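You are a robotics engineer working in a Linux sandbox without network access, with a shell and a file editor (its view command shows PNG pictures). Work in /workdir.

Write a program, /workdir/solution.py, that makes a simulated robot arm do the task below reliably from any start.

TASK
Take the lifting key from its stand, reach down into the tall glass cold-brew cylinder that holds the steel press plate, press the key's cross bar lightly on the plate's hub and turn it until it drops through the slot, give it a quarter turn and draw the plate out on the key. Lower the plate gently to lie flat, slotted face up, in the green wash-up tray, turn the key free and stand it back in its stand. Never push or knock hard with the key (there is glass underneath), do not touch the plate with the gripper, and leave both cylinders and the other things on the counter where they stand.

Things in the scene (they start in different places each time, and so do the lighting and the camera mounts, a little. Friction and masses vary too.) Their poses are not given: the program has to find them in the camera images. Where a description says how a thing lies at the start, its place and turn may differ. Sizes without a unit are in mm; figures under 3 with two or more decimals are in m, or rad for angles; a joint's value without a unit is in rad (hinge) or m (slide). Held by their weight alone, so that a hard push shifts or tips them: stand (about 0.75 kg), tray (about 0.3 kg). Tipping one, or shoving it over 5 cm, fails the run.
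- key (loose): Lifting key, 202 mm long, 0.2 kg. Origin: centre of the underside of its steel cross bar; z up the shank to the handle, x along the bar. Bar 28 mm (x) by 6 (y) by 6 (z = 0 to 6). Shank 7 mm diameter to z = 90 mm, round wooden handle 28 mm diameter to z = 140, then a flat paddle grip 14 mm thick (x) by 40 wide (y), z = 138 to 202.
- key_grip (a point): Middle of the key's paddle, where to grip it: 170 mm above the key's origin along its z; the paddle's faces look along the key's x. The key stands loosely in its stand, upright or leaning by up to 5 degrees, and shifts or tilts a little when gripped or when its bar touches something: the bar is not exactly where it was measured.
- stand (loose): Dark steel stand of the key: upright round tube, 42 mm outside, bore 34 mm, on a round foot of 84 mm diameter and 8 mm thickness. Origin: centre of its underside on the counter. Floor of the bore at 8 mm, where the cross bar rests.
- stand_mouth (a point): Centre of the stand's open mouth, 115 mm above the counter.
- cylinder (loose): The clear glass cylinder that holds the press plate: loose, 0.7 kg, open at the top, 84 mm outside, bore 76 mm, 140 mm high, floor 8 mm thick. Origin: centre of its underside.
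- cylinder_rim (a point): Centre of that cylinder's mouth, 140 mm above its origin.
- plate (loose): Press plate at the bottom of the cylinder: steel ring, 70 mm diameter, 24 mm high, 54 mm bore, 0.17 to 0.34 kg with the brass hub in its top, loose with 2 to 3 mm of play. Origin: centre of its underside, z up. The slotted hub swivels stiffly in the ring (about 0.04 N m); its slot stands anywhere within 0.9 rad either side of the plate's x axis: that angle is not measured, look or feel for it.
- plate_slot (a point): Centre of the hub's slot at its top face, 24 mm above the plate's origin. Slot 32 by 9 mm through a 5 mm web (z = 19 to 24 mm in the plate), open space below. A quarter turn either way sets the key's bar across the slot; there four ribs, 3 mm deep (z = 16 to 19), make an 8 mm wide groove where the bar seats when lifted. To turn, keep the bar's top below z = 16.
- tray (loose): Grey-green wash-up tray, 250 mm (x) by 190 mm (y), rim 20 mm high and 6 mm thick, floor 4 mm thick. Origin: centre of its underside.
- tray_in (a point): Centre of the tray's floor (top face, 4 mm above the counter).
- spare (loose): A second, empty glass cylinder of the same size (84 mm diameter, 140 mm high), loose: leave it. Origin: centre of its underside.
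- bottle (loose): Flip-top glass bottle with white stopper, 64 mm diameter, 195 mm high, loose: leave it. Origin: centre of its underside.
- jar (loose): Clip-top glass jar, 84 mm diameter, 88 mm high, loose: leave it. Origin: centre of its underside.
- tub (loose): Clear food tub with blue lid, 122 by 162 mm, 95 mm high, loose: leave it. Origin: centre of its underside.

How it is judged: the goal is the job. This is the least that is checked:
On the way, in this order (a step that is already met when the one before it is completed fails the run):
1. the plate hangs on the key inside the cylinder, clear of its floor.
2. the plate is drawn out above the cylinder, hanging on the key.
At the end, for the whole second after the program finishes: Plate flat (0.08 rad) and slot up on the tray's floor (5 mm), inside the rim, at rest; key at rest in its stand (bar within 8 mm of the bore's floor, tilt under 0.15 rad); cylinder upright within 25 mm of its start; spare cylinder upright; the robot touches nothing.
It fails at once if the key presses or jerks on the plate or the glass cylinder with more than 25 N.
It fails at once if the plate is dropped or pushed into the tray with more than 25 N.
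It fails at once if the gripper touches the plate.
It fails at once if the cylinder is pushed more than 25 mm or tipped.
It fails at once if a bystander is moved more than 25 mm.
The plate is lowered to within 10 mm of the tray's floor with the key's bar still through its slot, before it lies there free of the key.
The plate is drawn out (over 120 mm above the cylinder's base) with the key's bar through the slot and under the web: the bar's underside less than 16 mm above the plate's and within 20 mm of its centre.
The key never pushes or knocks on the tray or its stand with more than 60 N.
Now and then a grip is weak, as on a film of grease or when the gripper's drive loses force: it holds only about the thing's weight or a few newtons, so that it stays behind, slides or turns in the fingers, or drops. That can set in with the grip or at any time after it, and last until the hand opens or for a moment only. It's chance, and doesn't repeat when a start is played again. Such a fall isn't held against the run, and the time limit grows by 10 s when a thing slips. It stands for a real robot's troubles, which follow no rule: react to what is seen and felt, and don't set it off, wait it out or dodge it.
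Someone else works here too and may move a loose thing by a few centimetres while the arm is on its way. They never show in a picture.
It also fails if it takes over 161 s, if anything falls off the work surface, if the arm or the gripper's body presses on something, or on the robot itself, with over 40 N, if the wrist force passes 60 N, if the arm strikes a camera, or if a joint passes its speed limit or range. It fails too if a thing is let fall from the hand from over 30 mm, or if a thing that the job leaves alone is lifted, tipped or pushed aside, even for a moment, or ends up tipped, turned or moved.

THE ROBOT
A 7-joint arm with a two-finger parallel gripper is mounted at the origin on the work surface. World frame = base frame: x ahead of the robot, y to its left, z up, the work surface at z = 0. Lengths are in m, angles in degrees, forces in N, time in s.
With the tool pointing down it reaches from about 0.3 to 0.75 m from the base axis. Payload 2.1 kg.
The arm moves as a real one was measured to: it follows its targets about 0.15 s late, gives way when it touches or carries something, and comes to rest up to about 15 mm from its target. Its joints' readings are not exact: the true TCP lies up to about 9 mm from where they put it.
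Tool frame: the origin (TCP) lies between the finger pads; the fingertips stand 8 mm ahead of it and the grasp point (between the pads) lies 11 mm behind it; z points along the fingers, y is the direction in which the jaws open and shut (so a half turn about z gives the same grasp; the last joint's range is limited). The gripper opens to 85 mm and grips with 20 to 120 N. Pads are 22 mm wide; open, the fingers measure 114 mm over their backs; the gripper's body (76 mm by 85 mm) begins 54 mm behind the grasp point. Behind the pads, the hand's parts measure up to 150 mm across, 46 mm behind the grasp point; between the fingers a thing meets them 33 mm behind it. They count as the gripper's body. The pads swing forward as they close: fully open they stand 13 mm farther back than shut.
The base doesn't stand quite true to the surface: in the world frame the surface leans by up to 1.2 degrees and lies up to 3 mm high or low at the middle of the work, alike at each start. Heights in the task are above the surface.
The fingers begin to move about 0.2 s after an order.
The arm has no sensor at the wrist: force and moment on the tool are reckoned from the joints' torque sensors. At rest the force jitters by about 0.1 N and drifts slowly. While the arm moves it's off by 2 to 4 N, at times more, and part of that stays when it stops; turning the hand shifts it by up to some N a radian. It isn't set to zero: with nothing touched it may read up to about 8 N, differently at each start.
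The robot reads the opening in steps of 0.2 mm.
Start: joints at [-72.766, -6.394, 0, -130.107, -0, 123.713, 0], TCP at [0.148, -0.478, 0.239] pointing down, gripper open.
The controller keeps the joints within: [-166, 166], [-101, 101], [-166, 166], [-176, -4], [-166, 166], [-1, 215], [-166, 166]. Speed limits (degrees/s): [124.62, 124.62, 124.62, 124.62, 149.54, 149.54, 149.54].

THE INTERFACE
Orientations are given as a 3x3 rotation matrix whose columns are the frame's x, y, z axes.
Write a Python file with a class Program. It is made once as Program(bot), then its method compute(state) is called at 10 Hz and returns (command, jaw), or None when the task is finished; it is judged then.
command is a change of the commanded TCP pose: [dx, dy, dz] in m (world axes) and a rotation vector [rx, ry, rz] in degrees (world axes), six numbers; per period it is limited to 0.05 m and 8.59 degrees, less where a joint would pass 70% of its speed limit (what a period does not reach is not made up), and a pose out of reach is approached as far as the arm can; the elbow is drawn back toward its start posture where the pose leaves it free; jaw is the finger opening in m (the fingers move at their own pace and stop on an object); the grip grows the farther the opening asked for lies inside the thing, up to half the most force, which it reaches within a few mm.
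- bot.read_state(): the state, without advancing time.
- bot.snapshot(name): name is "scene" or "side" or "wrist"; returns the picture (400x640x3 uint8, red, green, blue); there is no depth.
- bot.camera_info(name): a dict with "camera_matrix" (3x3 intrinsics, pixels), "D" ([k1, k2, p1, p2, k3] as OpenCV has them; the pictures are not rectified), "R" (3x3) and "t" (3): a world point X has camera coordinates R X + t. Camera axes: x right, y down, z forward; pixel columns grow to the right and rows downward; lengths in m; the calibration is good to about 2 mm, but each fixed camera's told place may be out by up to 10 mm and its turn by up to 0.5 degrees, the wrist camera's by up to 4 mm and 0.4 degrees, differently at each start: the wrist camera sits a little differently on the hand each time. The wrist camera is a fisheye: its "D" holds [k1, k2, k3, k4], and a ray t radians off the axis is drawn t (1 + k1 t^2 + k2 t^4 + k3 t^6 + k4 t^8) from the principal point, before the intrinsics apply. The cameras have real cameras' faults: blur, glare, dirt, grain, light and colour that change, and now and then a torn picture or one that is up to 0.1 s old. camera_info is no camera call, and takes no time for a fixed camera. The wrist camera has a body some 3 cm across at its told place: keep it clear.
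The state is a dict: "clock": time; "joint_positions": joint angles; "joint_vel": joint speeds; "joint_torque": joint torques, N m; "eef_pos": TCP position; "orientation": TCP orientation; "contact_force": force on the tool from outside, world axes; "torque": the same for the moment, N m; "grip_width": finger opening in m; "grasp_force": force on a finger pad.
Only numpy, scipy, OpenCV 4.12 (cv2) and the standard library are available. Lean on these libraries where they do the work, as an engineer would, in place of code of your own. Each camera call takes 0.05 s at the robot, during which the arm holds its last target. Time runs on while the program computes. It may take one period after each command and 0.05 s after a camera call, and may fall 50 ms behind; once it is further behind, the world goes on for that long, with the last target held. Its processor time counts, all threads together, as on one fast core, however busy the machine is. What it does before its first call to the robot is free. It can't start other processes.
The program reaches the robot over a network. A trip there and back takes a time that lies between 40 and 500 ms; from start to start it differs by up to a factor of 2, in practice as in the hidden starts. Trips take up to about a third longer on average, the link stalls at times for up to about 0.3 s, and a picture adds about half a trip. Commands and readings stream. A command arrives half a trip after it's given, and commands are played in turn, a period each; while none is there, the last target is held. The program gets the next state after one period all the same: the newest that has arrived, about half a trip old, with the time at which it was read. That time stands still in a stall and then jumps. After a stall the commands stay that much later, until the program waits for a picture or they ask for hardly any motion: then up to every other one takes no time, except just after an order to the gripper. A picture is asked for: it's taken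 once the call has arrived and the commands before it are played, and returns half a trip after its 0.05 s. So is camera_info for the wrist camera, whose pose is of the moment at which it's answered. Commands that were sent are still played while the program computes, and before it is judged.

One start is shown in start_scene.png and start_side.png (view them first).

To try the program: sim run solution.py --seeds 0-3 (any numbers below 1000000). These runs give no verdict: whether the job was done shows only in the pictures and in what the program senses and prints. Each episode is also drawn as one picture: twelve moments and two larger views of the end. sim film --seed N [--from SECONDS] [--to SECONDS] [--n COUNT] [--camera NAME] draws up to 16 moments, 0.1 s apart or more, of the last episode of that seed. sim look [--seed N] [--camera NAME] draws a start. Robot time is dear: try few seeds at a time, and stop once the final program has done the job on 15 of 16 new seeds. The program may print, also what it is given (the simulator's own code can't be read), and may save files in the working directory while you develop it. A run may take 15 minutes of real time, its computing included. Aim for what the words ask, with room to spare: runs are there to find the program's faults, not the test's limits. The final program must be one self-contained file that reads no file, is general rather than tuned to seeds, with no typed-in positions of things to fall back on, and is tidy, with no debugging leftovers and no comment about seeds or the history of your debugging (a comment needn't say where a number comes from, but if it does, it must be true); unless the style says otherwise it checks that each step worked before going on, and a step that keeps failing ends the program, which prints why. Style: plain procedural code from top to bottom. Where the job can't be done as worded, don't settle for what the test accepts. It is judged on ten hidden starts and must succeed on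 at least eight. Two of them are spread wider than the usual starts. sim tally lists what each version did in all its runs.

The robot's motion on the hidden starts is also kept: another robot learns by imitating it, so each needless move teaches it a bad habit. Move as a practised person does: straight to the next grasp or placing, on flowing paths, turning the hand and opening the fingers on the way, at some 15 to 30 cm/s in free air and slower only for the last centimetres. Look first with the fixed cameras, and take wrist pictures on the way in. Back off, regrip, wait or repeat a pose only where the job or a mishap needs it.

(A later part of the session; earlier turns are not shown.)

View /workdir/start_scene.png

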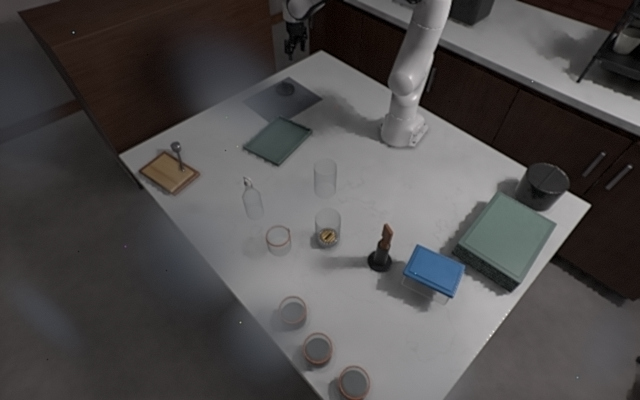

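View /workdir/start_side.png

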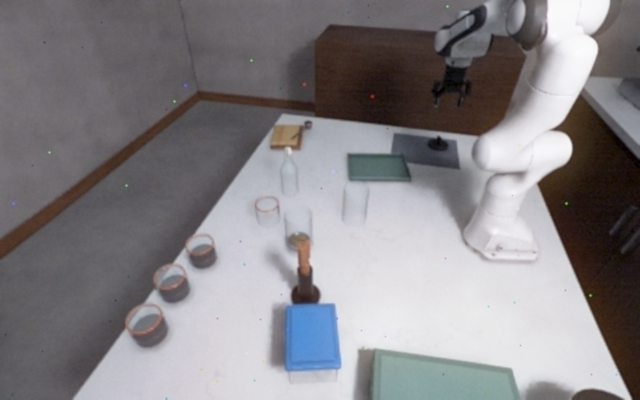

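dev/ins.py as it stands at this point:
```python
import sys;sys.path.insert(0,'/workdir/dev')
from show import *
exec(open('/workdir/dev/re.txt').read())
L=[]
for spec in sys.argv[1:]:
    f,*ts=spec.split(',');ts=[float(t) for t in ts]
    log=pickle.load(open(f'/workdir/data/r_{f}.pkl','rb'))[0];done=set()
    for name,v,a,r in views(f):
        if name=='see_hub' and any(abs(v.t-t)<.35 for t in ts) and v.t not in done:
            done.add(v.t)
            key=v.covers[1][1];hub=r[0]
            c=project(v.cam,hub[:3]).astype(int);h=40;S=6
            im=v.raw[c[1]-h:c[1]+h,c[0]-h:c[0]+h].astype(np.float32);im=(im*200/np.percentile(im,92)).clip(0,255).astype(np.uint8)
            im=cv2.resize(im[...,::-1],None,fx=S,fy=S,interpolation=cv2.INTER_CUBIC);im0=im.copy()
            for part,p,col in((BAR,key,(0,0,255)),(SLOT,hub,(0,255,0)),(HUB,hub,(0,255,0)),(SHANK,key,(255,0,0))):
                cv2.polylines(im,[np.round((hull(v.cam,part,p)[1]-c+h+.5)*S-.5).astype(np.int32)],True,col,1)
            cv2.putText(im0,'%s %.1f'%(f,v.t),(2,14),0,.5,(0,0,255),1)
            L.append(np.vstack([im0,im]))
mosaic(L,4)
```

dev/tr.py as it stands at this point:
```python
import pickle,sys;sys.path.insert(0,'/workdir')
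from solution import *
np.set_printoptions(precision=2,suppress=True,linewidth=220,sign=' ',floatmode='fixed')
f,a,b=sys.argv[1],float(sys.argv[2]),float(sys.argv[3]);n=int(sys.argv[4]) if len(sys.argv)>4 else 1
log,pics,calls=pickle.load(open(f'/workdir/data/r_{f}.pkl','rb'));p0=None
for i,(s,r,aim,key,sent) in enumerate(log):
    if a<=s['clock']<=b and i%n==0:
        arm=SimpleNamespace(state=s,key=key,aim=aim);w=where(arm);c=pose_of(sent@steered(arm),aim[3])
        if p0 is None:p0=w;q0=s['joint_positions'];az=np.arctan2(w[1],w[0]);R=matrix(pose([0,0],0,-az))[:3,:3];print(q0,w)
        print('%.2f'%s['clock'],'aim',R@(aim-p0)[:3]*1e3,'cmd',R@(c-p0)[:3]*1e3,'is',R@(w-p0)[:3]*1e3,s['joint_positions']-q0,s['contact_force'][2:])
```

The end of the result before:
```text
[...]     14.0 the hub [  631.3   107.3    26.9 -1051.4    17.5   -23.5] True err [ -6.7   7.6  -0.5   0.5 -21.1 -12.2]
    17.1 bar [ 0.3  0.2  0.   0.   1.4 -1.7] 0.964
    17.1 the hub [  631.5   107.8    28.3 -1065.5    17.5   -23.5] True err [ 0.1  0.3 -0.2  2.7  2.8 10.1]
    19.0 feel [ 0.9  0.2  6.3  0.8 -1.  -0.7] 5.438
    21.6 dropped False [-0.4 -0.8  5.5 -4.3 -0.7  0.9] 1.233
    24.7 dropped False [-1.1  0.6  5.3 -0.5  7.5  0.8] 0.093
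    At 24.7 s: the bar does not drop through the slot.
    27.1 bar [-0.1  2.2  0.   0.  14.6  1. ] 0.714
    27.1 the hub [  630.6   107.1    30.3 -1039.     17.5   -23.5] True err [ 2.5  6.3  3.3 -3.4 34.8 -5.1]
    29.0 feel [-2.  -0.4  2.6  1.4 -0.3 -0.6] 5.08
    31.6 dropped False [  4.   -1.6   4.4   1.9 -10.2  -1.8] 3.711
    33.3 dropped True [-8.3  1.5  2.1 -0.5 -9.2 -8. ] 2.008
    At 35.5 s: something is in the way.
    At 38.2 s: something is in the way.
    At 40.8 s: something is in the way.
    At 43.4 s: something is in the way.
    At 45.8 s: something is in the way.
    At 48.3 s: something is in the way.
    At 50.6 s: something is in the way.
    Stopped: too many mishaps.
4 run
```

```bash
cd /workdir && OMP_NUM_THREADS=1 python3 dev/ins.py 5643,17.1,27.1 415,16.7 5644,17.2; python3 dev/tr.py 5643 17 38 2; sim film --seed 12 --from 18 --to 37 --n 12 --camera wrist
```

View /workdir/pics/x.png

```text
[  13.20   15.52   -4.23 -103.47    0.89  120.35  -41.26] [ 0.63  0.11  0.06 -0.70  0.02 -0.01]
17.43 aim [-0.22 -0.21 -1.97] cmd [ 9.27  4.09  0.63] is [ 0.00  0.00  0.00] [ 0.00  0.00  0.00  0.00  0.00  0.00  0.00] [-1.72]
17.61 aim [ -1.56  -1.48 -14.09] cmd [  7.94   2.81 -11.49] is [-0.00 -0.00  0.00] [-0.00 -0.00 -0.00 -0.00  0.00 -0.00  0.00] [-1.72]
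17.82 aim [ -2.02  -1.92 -22.13] cmd [  7.47   2.38 -19.53] is [-0.00 -0.01 -0.00] [-0.00  0.00 -0.00  0.00  0.00 -0.00  0.00] [-1.53]
18.01 aim [ -2.04  -1.93 -28.77] cmd [  7.41   2.40 -26.16] is [-0.04 -0.01 -0.10] [-0.00  0.01  0.00 -0.00 -0.00  0.00  0.06] [-1.04]
18.22 aim [ -2.04  -1.93 -35.41] cmd [  7.45   2.29 -32.88] is [-1.68 -0.34 -8.82] [-0.00  0.35 -0.00 -0.80 -0.00  1.01  0.44] [-1.51]
18.42 aim [ -2.04  -1.93 -37.37] cmd [  7.67   2.10 -34.90] is [ -2.57  -1.21 -21.25] [-0.03  1.04 -0.00 -1.70  0.00  2.49  0.76] [-1.51]
18.62 aim [ -2.04  -1.93 -37.37] cmd [  7.67   2.10 -34.90] is [ -2.14  -2.05 -26.31] [-0.09  1.31 -0.00 -2.12  0.00  3.28  0.77] [-1.79]
18.78 aim [ -2.04  -1.93 -37.37] cmd [  7.67   2.10 -34.90] is [ -2.18  -2.46 -30.98] [-0.13  1.55  0.02 -2.50  0.00  3.93  0.77] [ 3.83]
19.02 aim [ -2.08  -1.95 -37.37] cmd [  5.19   1.97 -34.46] is [ -1.15  -1.84 -31.10] [-0.38  1.57  0.30 -2.53 -0.00  4.12  0.77] [ 3.72]
19.22 aim [ -2.33  -2.09 -37.37] cmd [ -3.67   1.99 -31.97] is [ -0.96  -1.64 -31.10] [-0.60  1.57  0.52 -2.53  0.00  4.15  0.77] [ 3.82]
19.42 aim [ -2.60  -2.23 -37.37] cmd [ -4.60   1.70 -31.12] is [ -0.75  -1.40 -31.12] [-0.81  1.57  0.73 -2.54 -0.00  4.19  0.77] [ 3.69]
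19.62 aim [ -2.86  -2.37 -37.37] cmd [ -5.50   1.41 -30.38] is [ -0.65  -1.32 -31.13] [-0.94  1.57  0.86 -2.54 -0.00  4.20  1.08] [ 3.90]
19.82 aim [ -3.13  -2.51 -37.37] cmd [ -6.56   1.17 -29.85] is [ -0.41  -1.46 -31.14] [-0.94  1.57  0.88 -2.54  0.00  4.20  3.86] [ 2.84]
20.02 aim [ -3.38  -2.64 -37.37] cmd [ -7.55   1.04 -29.56] is [ -0.13  -1.91 -31.14] [-0.94  1.57  0.88 -2.54 -0.00  4.20  7.34] [ 1.44]
20.23 aim [ -3.42  -2.67 -37.37] cmd [ -8.40   1.11 -29.53] is [  0.16  -2.43 -31.14] [-0.94  1.57  0.88 -2.54  0.00  4.20 11.31] [ 1.55]
20.41 aim [ -3.42  -2.67 -37.37] cmd [ -9.29   1.29 -29.53] is [  0.30  -2.91 -31.22] [-0.94  1.57  0.88 -2.55 -0.00  4.20 14.83] [ 2.49]
20.62 aim [ -3.42  -2.67 -37.37] cmd [-10.31   1.53 -29.53] is [  0.42  -3.44 -31.30] [-0.94  1.57  0.88 -2.56  0.00  4.20 18.72] [ 0.79]
20.81 aim [ -3.42  -2.67 -37.37] cmd [-11.32   1.81 -29.53] is [  0.41  -3.64 -31.35] [-0.94  1.56  0.88 -2.57  0.01  4.20 20.57] [ 0.31]
21.02 aim [ -3.42  -2.67 -37.37] cmd [-11.89   2.08 -29.53] is [ -0.39  -3.68 -31.46] [-0.94  1.48  0.88 -2.69  0.01  4.20 20.99] [-0.14]
21.18 aim [ -3.42  -2.67 -37.37] cmd [-12.14   2.31 -29.52] is [ -1.39  -3.67 -31.60] [-0.94  1.38  0.88 -2.84  0.01  4.20 21.07] [-0.47]
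21.39 aim [ -3.42  -2.67 -37.37] cmd [-12.04   2.56 -29.51] is [ -2.74  -3.65 -31.77] [-0.94  1.25  0.88 -3.04  0.01  4.20 21.13] [-0.35]
21.62 aim [ -3.10  -3.61 -37.37] cmd [ -8.59   1.64 -31.93] is [ -3.99  -3.36 -31.91] [-0.94  1.12  0.90 -3.24  0.01  4.20 21.19] [-0.49]
21.82 aim [ -2.21  -5.03 -37.37] cmd [ -7.15   0.02 -32.35] is [ -4.52  -2.63 -31.93] [-1.03  1.06  1.04 -3.32  0.01  4.20 21.20] [ 0.06]
22.01 aim [ -1.45  -3.25 -37.37] cmd [ -5.94   1.52 -32.37] is [ -4.65  -2.28 -31.94] [-1.17  1.04  1.19 -3.34  0.01  4.20 21.20] [-0.23]
22.22 aim [ -2.14  -1.13 -37.37] cmd [ -3.20   3.64 -30.08] is [ -4.66  -2.11 -31.96] [-1.39  1.04  1.41 -3.34  0.01  4.20 21.20] [ 0.31]
22.41 aim [ -3.90  -0.02 -37.37] cmd [ -1.06   3.77 -30.72] is [ -4.62  -2.51 -31.94] [-1.74  1.04  1.69 -3.33  0.01  4.20 21.10] [-0.44]
22.62 aim [ -5.31  -1.33 -37.37] cmd [ -1.55   2.40 -30.70] is [ -4.56  -2.05 -31.90] [-1.78  1.04  1.77 -3.33  0.01  4.20 21.10] [-1.30]
22.82 aim [ -5.08  -3.52 -37.37] cmd [ -0.94   0.20 -32.26] is [ -4.61  -0.46 -31.93] [-1.78  1.04  1.90 -3.34  0.01  4.21 21.10] [ 0.14]
23.02 aim [ -4.00  -4.56 -37.37] cmd [ -7.03  -0.89 -32.35] is [ -3.18   0.38 -31.98] [-1.79  0.82  1.98 -3.77  0.01  4.82 21.10] [ 0.80]
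23.23 aim [ -3.42  -2.67 -37.37] cmd [ -6.80   0.74 -32.37] is [ -3.54  -0.09 -32.04] [-1.98  0.65  2.12 -4.06  0.01  5.04 21.07] [-0.11]
23.43 aim [ -3.42  -2.67 -37.37] cmd [ -6.77   0.53 -32.37] is [ -3.60  -0.73 -32.04] [-2.26  0.64  2.32 -4.07  0.01  5.04 20.93] [-0.10]
23.61 aim [ -3.42  -2.67 -37.37] cmd [ -6.68  -0.63 -32.36] is [ -4.18  -1.97 -32.04] [-2.41  0.72  2.36 -3.92  0.01  4.82 20.87] [-1.52]
23.82 aim [ -3.42  -2.67 -37.37] cmd [ -6.23  -0.51 -32.36] is [ -4.43  -1.70 -32.07] [-2.43  0.84  2.40 -3.70  0.01  4.58 20.87] [-2.16]
24.02 aim [ -3.42  -2.67 -37.37] cmd [ -5.97  -0.49 -32.36] is [ -4.44  -1.67 -32.07] [-2.43  0.85  2.40 -3.68  0.01  4.56 20.87] [-2.33]
24.23 aim [ -3.42  -2.67 -37.37] cmd [ -5.78  -0.93 -32.36] is [ -4.47  -1.92 -32.07] [-2.46  0.86  2.40 -3.66  0.01  4.54 20.87] [-2.60]
24.42 aim [ -3.42  -2.67 -37.37] cmd [ -5.51  -1.18 -32.36] is [ -4.39  -1.86 -32.05] [-2.49  0.90  2.44 -3.60  0.01  4.50 20.87] [-2.18]
24.62 aim [ -3.42  -2.67 -37.37] cmd [ -5.26  -1.25 -32.35] is [ -4.36  -1.85 -32.05] [-2.54  0.94  2.49 -3.53  0.01  4.43 20.87] [-1.90]
24.82 aim [ -3.42  -2.67 -37.37] cmd [ -5.26  -1.25 -32.35] is [ -4.36  -1.91 -32.05] [-2.62  0.97  2.55 -3.48  0.01  4.38 20.87] [-1.75]
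25.00 aim [ -3.42  -2.67 -37.37] cmd [ -5.26  -1.25 -32.35] is [ -4.33  -1.95 -32.04] [-2.68  1.00  2.61 -3.43  0.01  4.35 20.87] [-1.87]
25.22 aim [ -3.37  -2.62 -36.27] cmd [ -6.81  -1.30 -27.04] is [ -4.23  -1.95 -32.04] [-2.75  1.03  2.66 -3.37  0.01  4.30 20.87] [-1.84]
25.42 aim [ -2.95  -2.22 -27.53] cmd [ -6.17  -1.19 -18.24] is [ -4.13  -1.92 -32.02] [-2.79  1.05  2.71 -3.34  0.01  4.29 20.87] [-2.19]
25.62 aim [ -2.14  -1.44 -10.60] cmd [-5.30 -0.58 -1.31] is [ -4.13  -1.91 -32.03] [-2.83  1.06  2.75 -3.34  0.01  4.29 20.87] [-2.29]
25.79 aim [-1.52 -0.85  2.51] cmd [-4.61 -0.11 11.81] is [ -3.87  -1.81 -31.82] [-2.92  1.06  2.84 -3.31  0.01  4.29 20.82] [-3.94]
26.02 aim [-1.31 -0.65  6.88] cmd [-5.26 -0.18 16.19] is [ -1.06  -1.32 -27.88] [-3.36  1.05  3.24 -2.76  0.01  3.94 18.09] [-3.78]
26.18 aim [-1.31 -0.65  6.88] cmd [-5.26 -0.18 16.19] is [  2.10   0.73 -16.65] [-3.78  0.69  3.74 -1.61  0.01  2.65 13.39] [-2.45]
26.40 aim [-1.31 -0.65  6.88] cmd [-3.68  1.34 16.23] is [ 4.72  4.63  3.42] [-4.38 -0.54  4.43 -0.41 -0.01  0.52  6.21] [-2.26]
27.40 aim [ 0.70  2.92  2.45] cmd [ 4.98 -0.97  1.81] is [  2.22   5.14  10.20] [-4.68 -1.07  4.72 -0.11 -0.11 -0.43  1.09] [-2.46]
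27.56 aim [ -1.81  -0.72 -10.33] cmd [  2.47  -4.62 -10.98] is [  2.22   5.13  10.20] [-4.68 -1.07  4.72 -0.11 -0.11 -0.43  1.09] [-2.59]
27.79 aim [ -2.95  -2.37 -19.43] cmd [  1.33  -6.28 -20.07] is [  2.12   5.14  10.12] [-4.68 -1.07  4.72 -0.12 -0.11 -0.43  1.08] [-2.27]
27.95 aim [ -2.99  -2.43 -26.33] cmd [  1.97  -6.46 -26.98] is [-1.13  4.38  4.23] [-4.75 -1.07  4.72 -0.95 -0.12  0.19  0.78] [-2.48]
28.18 aim [ -2.99  -2.43 -33.25] cmd [  4.03  -6.83 -33.92] is [-6.28  0.37 -9.63] [-5.12 -1.03  4.72 -2.98 -0.12  2.15 -0.35] [-0.85]
28.39 aim [ -2.99  -2.43 -35.35] cmd [  4.73  -6.96 -36.02] is [ -8.26  -2.28 -20.87] [-5.37 -0.73  4.72 -4.31 -0.12  3.83 -1.23] [-2.26]
28.57 aim [ -2.99  -2.43 -35.35] cmd [  4.73  -6.96 -36.02] is [ -7.89  -2.37 -26.45] [-5.37 -0.44  4.72 -4.80 -0.12  4.72 -1.42] [-0.98]
28.80 aim [ -2.99  -2.43 -35.35] cmd [  4.73  -6.96 -36.02] is [ -5.63  -2.48 -32.84] [-5.37  0.18  4.72 -4.94 -0.12  5.63 -1.49] [ 4.25]
29.00 aim [ -3.00  -2.43 -35.41] cmd [  3.21  -7.05 -35.53] is [ -4.99  -2.50 -32.80] [-5.37  0.20  4.72 -4.94 -0.11  5.72 -1.53] [ 2.63]
29.18 aim [ -3.07  -2.46 -35.76] cmd [ -2.36  -6.72 -34.00] is [ -4.99  -2.50 -32.80] [-5.37  0.20  4.72 -4.94 -0.11  5.72 -1.54] [ 2.57]
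29.37 aim [ -3.14  -2.49 -36.14] cmd [ -1.63  -6.74 -34.22] is [ -4.99  -2.50 -32.80] [-5.37  0.20  4.72 -4.94 -0.12  5.72 -1.54] [ 2.61]
29.59 aim [ -3.21  -2.51 -36.51] cmd [ -1.33  -6.75 -34.60] is [ -4.97  -2.52 -32.79] [-5.38  0.19  4.72 -4.94 -0.12  5.72 -1.41] [ 2.59]
29.78 aim [ -3.28  -2.54 -36.89] cmd [ -1.56  -6.61 -34.98] is [ -2.90  -2.88 -32.64] [-5.37  0.45  4.72 -4.55 -0.11  5.62  0.85] [ 0.35]
30.00 aim [ -3.35  -2.56 -37.24] cmd [ -2.88  -6.22 -35.33] is [ -0.88  -3.56 -32.54] [-5.37  0.92  4.71 -3.78 -0.12  5.13  4.69] [ 0.45]
30.20 aim [ -3.36  -2.57 -37.30] cmd [ -3.90  -5.63 -35.38] is [  0.20  -4.48 -32.49] [-5.37  1.03  4.68 -3.61 -0.11  5.08  8.40] [ 0.54]
30.39 aim [ -3.36  -2.57 -37.30] cmd [ -4.76  -4.80 -35.38] is [  0.73  -5.20 -32.53] [-5.16  1.07  4.48 -3.57 -0.11  5.07 11.97] [ 0.03]
30.56 aim [ -3.36  -2.57 -37.30] cmd [ -5.81  -4.02 -35.38] is [  0.61  -5.58 -32.64] [-4.93  1.07  4.28 -3.57 -0.12  5.02 14.56] [ 0.02]
30.78 aim [ -3.36  -2.57 -37.30] cmd [ -6.78  -3.23 -35.38] is [  0.45  -5.70 -32.75] [-4.70  1.07  4.09 -3.57 -0.12  4.98 17.35] [ 0.71]
30.99 aim [ -3.36  -2.57 -37.30] cmd [ -7.73  -2.51 -35.38] is [  0.48  -5.53 -32.75] [-4.68  1.07  4.09 -3.57 -0.12  4.97 17.94] [ 0.71]
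31.19 aim [ -3.36  -2.57 -37.30] cmd [ -8.69  -1.88 -35.38] is [  0.43  -5.30 -32.77] [-4.65  1.07  4.09 -3.57 -0.11  4.97 18.08] [ 0.65]
31.40 aim [ -3.36  -2.57 -37.30] cmd [ -9.63  -1.30 -35.38] is [  0.36  -5.03 -32.81] [-4.63  1.07  4.09 -3.57 -0.11  4.96 18.16] [ 1.04]
31.60 aim [ -3.01  -3.50 -37.30] cmd [-10.37  -1.59 -35.36] is [  0.32  -4.79 -32.87] [-4.60  1.07  4.09 -3.58 -0.11  4.96 18.41] [ 1.26]
31.79 aim [ -2.07  -4.89 -37.30] cmd [-10.38  -2.49 -35.36] is [  0.28  -4.57 -32.92] [-4.58  1.07  4.09 -3.58 -0.12  4.96 18.61] [ 1.65]
31.99 aim [ -1.38  -3.09 -37.30] cmd [-10.39  -0.44 -35.38] is [  0.22  -4.31 -32.97] [-4.56  1.07  4.09 -3.59 -0.11  4.96 18.69] [ 3.17]
32.18 aim [ -2.13  -0.99 -37.30] cmd [ -7.59   1.50 -33.21] is [  0.19  -4.09 -33.00] [-4.54  1.07  4.09 -3.59 -0.12  4.96 18.73] [ 3.35]
32.39 aim [ -3.93   0.06 -37.30] cmd [ -7.69   2.11 -33.58] is [  0.19  -4.09 -33.00] [-4.54  1.07  4.09 -3.59 -0.11  4.96 18.73] [ 3.35]
32.58 aim [ -5.29  -1.30 -37.30] cmd [ -9.47   1.27 -33.56] is [  0.18  -4.09 -33.00] [-4.54  1.07  4.09 -3.59 -0.12  4.96 18.73] [ 3.09]
32.78 aim [ -4.99  -3.48 -37.30] cmd [ -9.02  -0.58 -35.43] is [ -4.08  -2.46 -33.97] [-4.40  0.70  4.09 -4.22 -0.12  4.97 18.82] [ 2.62]
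33.00 aim [ -3.88  -4.48 -37.30] cmd [-11.35  -1.93 -35.35] is [ -8.69   0.30 -34.68] [-4.15 -0.54  4.09 -6.26 -0.11  6.25 18.99] [ 0.46]
33.20 aim [ -3.36  -2.57 -37.30] cmd [ -9.22  -0.64 -35.36] is [-10.81   0.36 -35.10] [-4.14 -1.02  4.09 -7.07 -0.11  6.72 18.99] [ 0.07]
33.40 aim [ -3.36  -2.57 -43.14] cmd [  0.04  -1.17 -44.96] is [-11.44   0.36 -35.19] [-4.14 -1.12  4.09 -7.22 -0.11  6.78 18.96] [-0.72]
33.59 aim [ -3.36  -2.57 -50.81] cmd [  1.99  -2.93 -53.24] is [-11.04  -0.06 -35.01] [-4.15 -0.90  4.07 -6.83 -0.12  6.45 18.89] [-2.62]
33.80 aim [ -3.36  -2.57 -54.76] cmd [  0.93  -3.31 -56.75] is [ -9.05  -0.11 -34.76] [-4.16 -0.36  4.07 -5.95 -0.12  5.90 18.89] [-1.64]
33.99 aim [ -3.36  -2.57 -54.60] cmd [ -3.87  -3.16 -55.18] is [ -8.35  -0.13 -35.71] [-4.16 -0.28  4.07 -6.01 -0.11  6.14 18.89] [ 3.30]
34.20 aim [ -3.36  -2.57 -54.34] cmd [ -2.94  -3.86 -54.91] is [ -7.61  -0.41 -37.37] [-4.16 -0.22  4.05 -6.23 -0.12  6.58 18.89] [ 11.41]
34.38 aim [ -7.55  -0.56 -37.51] cmd [ -7.95  -3.03 -39.72] is [ -7.54  -0.72 -37.60] [-4.18 -0.20  4.04 -6.24 -0.12  6.61 19.12] [ 15.62]
34.59 aim [ -7.55  -0.56 -37.51] cmd [ -7.95  -3.03 -39.72] is [ -4.48  -1.97 -37.42] [-4.18  0.16  4.00 -5.71 -0.12  6.52 23.13] [ 13.15]
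34.79 aim [ -7.55  -0.56 -37.51] cmd [ -7.95  -3.03 -39.72] is [ -2.13  -3.85 -37.26] [-4.05  0.58  3.71 -5.06  0.23  6.19 31.53] [ 14.41]
35.00 aim [ -7.55  -0.56 -37.51] cmd [ -7.95  -3.03 -39.72] is [ -1.65  -3.40 -36.79] [-3.83  0.59  3.51 -4.98  0.32  6.15 31.37] [ 6.33]
35.17 aim [ -7.55  -0.56 -37.51] cmd [ -7.95  -3.03 -39.72] is [ -1.80  -2.97 -36.74] [-3.83  0.58  3.51 -4.98  0.23  6.15 26.48] [ 4.53]
35.39 aim [ -7.55  -0.56 -37.51] cmd [ -7.95  -3.03 -39.72] is [ -1.86  -2.96 -36.74] [-3.83  0.58  3.51 -4.98  0.19  6.15 25.36] [ 4.63]
35.60 aim [ -7.55  -0.56 -37.51] cmd [ -7.95  -3.03 -39.72] is [ -1.87  -2.97 -36.74] [-3.83  0.58  3.51 -4.98  0.18  6.15 25.20] [ 4.53]
35.80 aim [ -7.55  -0.56 -37.51] cmd [ -7.95  -3.03 -39.72] is [ -1.86  -2.97 -36.74] [-3.83  0.58  3.51 -4.98  0.18  6.15 25.18] [ 4.72]
36.00 aim [ -7.07  -0.79 -39.50] cmd [  0.03  -1.95 -42.55] is [ -1.87  -2.98 -36.74] [-3.83  0.58  3.51 -4.98  0.18  6.15 25.18] [ 4.72]
36.16 aim [ -5.26  -1.66 -46.97] cmd [  0.35  -1.97 -50.60] is [ -1.87  -2.98 -36.74] [-3.83  0.58  3.51 -4.98  0.18  6.15 25.18] [ 4.62]
36.39 aim [ -3.54  -2.48 -54.08] cmd [  1.28  -2.62 -57.83] is [ -1.87  -2.98 -36.74] [-3.83  0.58  3.51 -4.98  0.18  6.15 25.18] [ 4.64]
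36.60 aim [ -3.36  -2.57 -54.70] cmd [ -7.48  -2.02 -56.09] is [ -2.04  -2.97 -36.82] [-3.83  0.58  3.57 -4.99 -0.03  6.16 23.29] [ 5.99]
36.80 aim [ -3.36  -2.57 -54.50] cmd [ -8.56  -1.71 -55.88] is [ -1.65  -2.82 -37.11] [-3.83  0.46  3.72 -5.28 -0.52  6.56 18.24] [ 13.36]
37.00 aim [ -2.42  -2.73 -45.87] cmd [-10.33  -1.99 -47.53] is [ -1.48  -2.90 -37.38] [-3.83  0.30  3.72 -5.61 -0.56  6.93 17.40] [ 19.20]
37.19 aim [ -1.48  -2.90 -37.38] cmd [-10.15  -2.16 -40.68] is [ -1.34  -3.09 -37.35] [-3.83  0.29  3.72 -5.63 -0.56  6.96 18.52] [ 19.32]
37.39 aim [ -1.48  -2.90 -37.38] cmd [-10.15  -2.16 -40.68] is [ -1.07  -3.42 -37.30] [-3.79  0.29  3.74 -5.62 -0.56  6.93 24.46] [ 19.52]
37.59 aim [ -1.48  -2.90 -37.38] cmd [-10.15  -2.16 -40.68] is [ -0.53  -3.02 -37.00] [-3.61  0.27  3.73 -5.61 -0.56  6.93 32.29] [ 13.03]
37.76 aim [ -1.48  -2.90 -37.38] cmd [-10.15  -2.16 -40.68] is [ -0.59  -2.19 -36.64] [-3.61  0.23  3.73 -5.62 -0.59  6.93 27.17] [ 7.07]
37.98 aim [ -1.48  -2.90 -37.38] cmd [-10.15  -2.16 -40.68] is [ -0.89  -1.75 -36.63] [-3.61  0.21  3.73 -5.64 -0.62  6.93 23.87] [ 5.68]
picture: /workdir/pics/part_1_12.png
```

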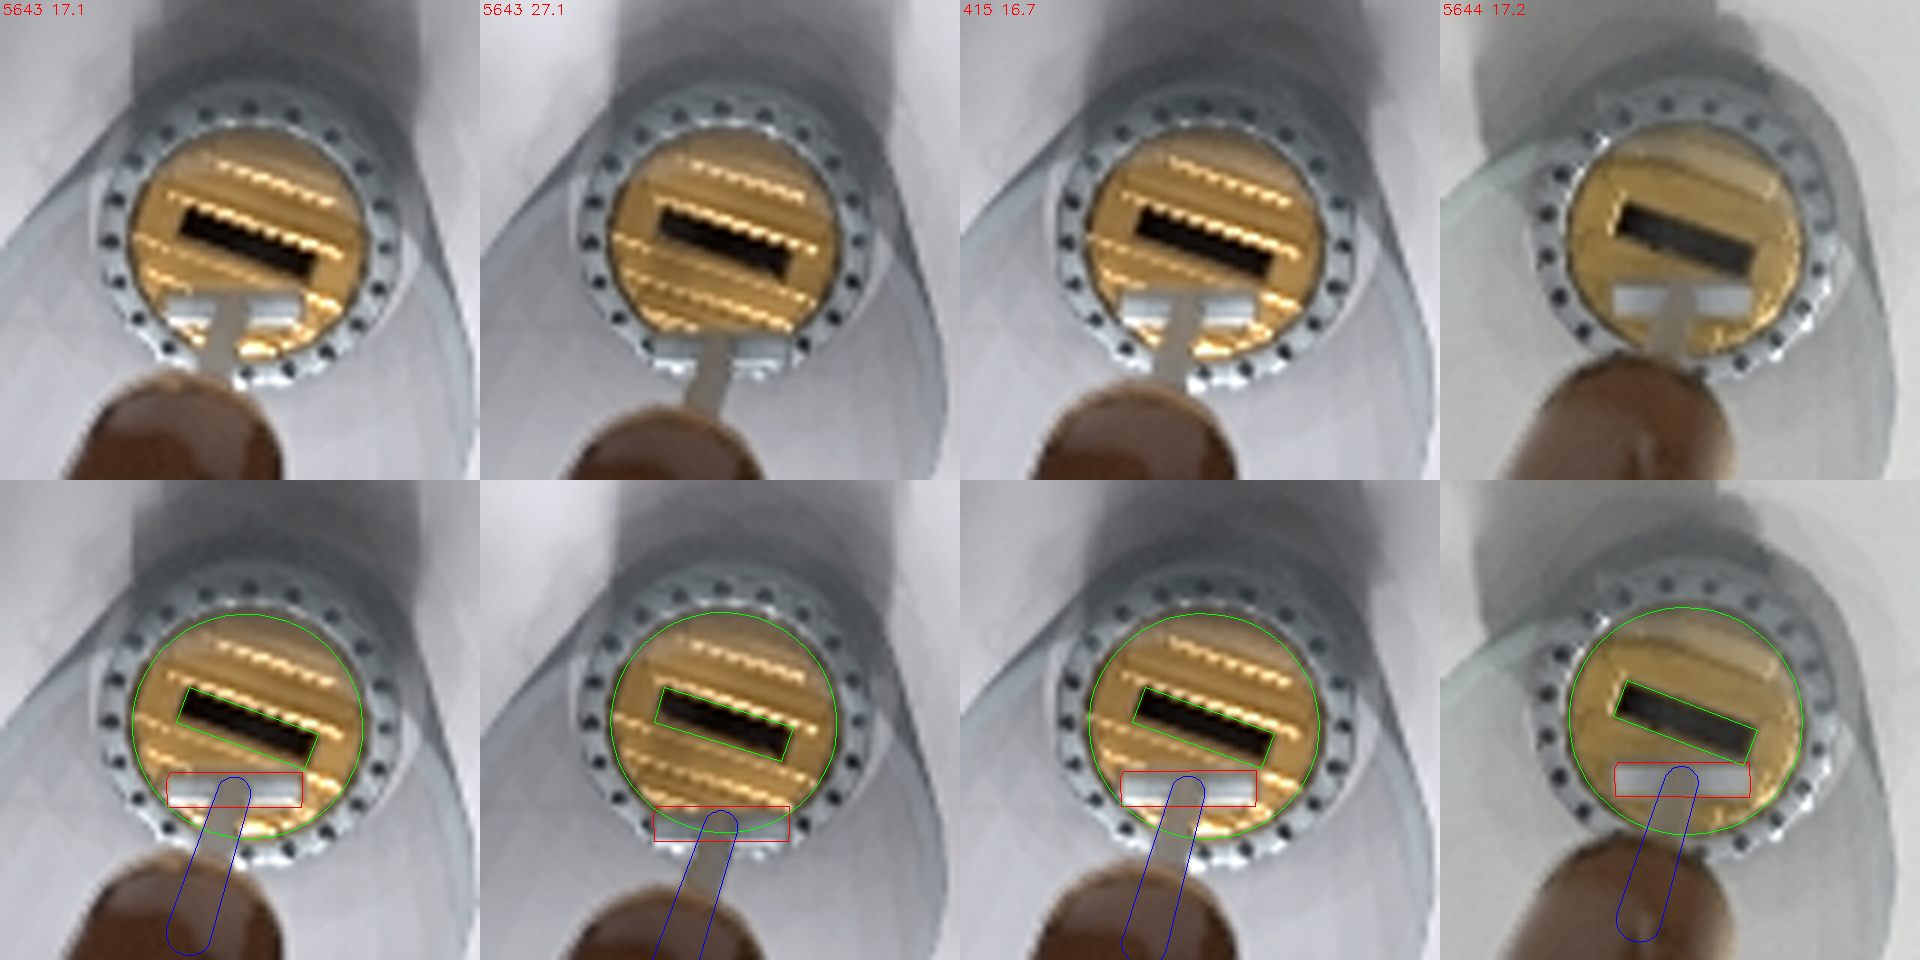

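View /workdir/pics/part_1_12.png

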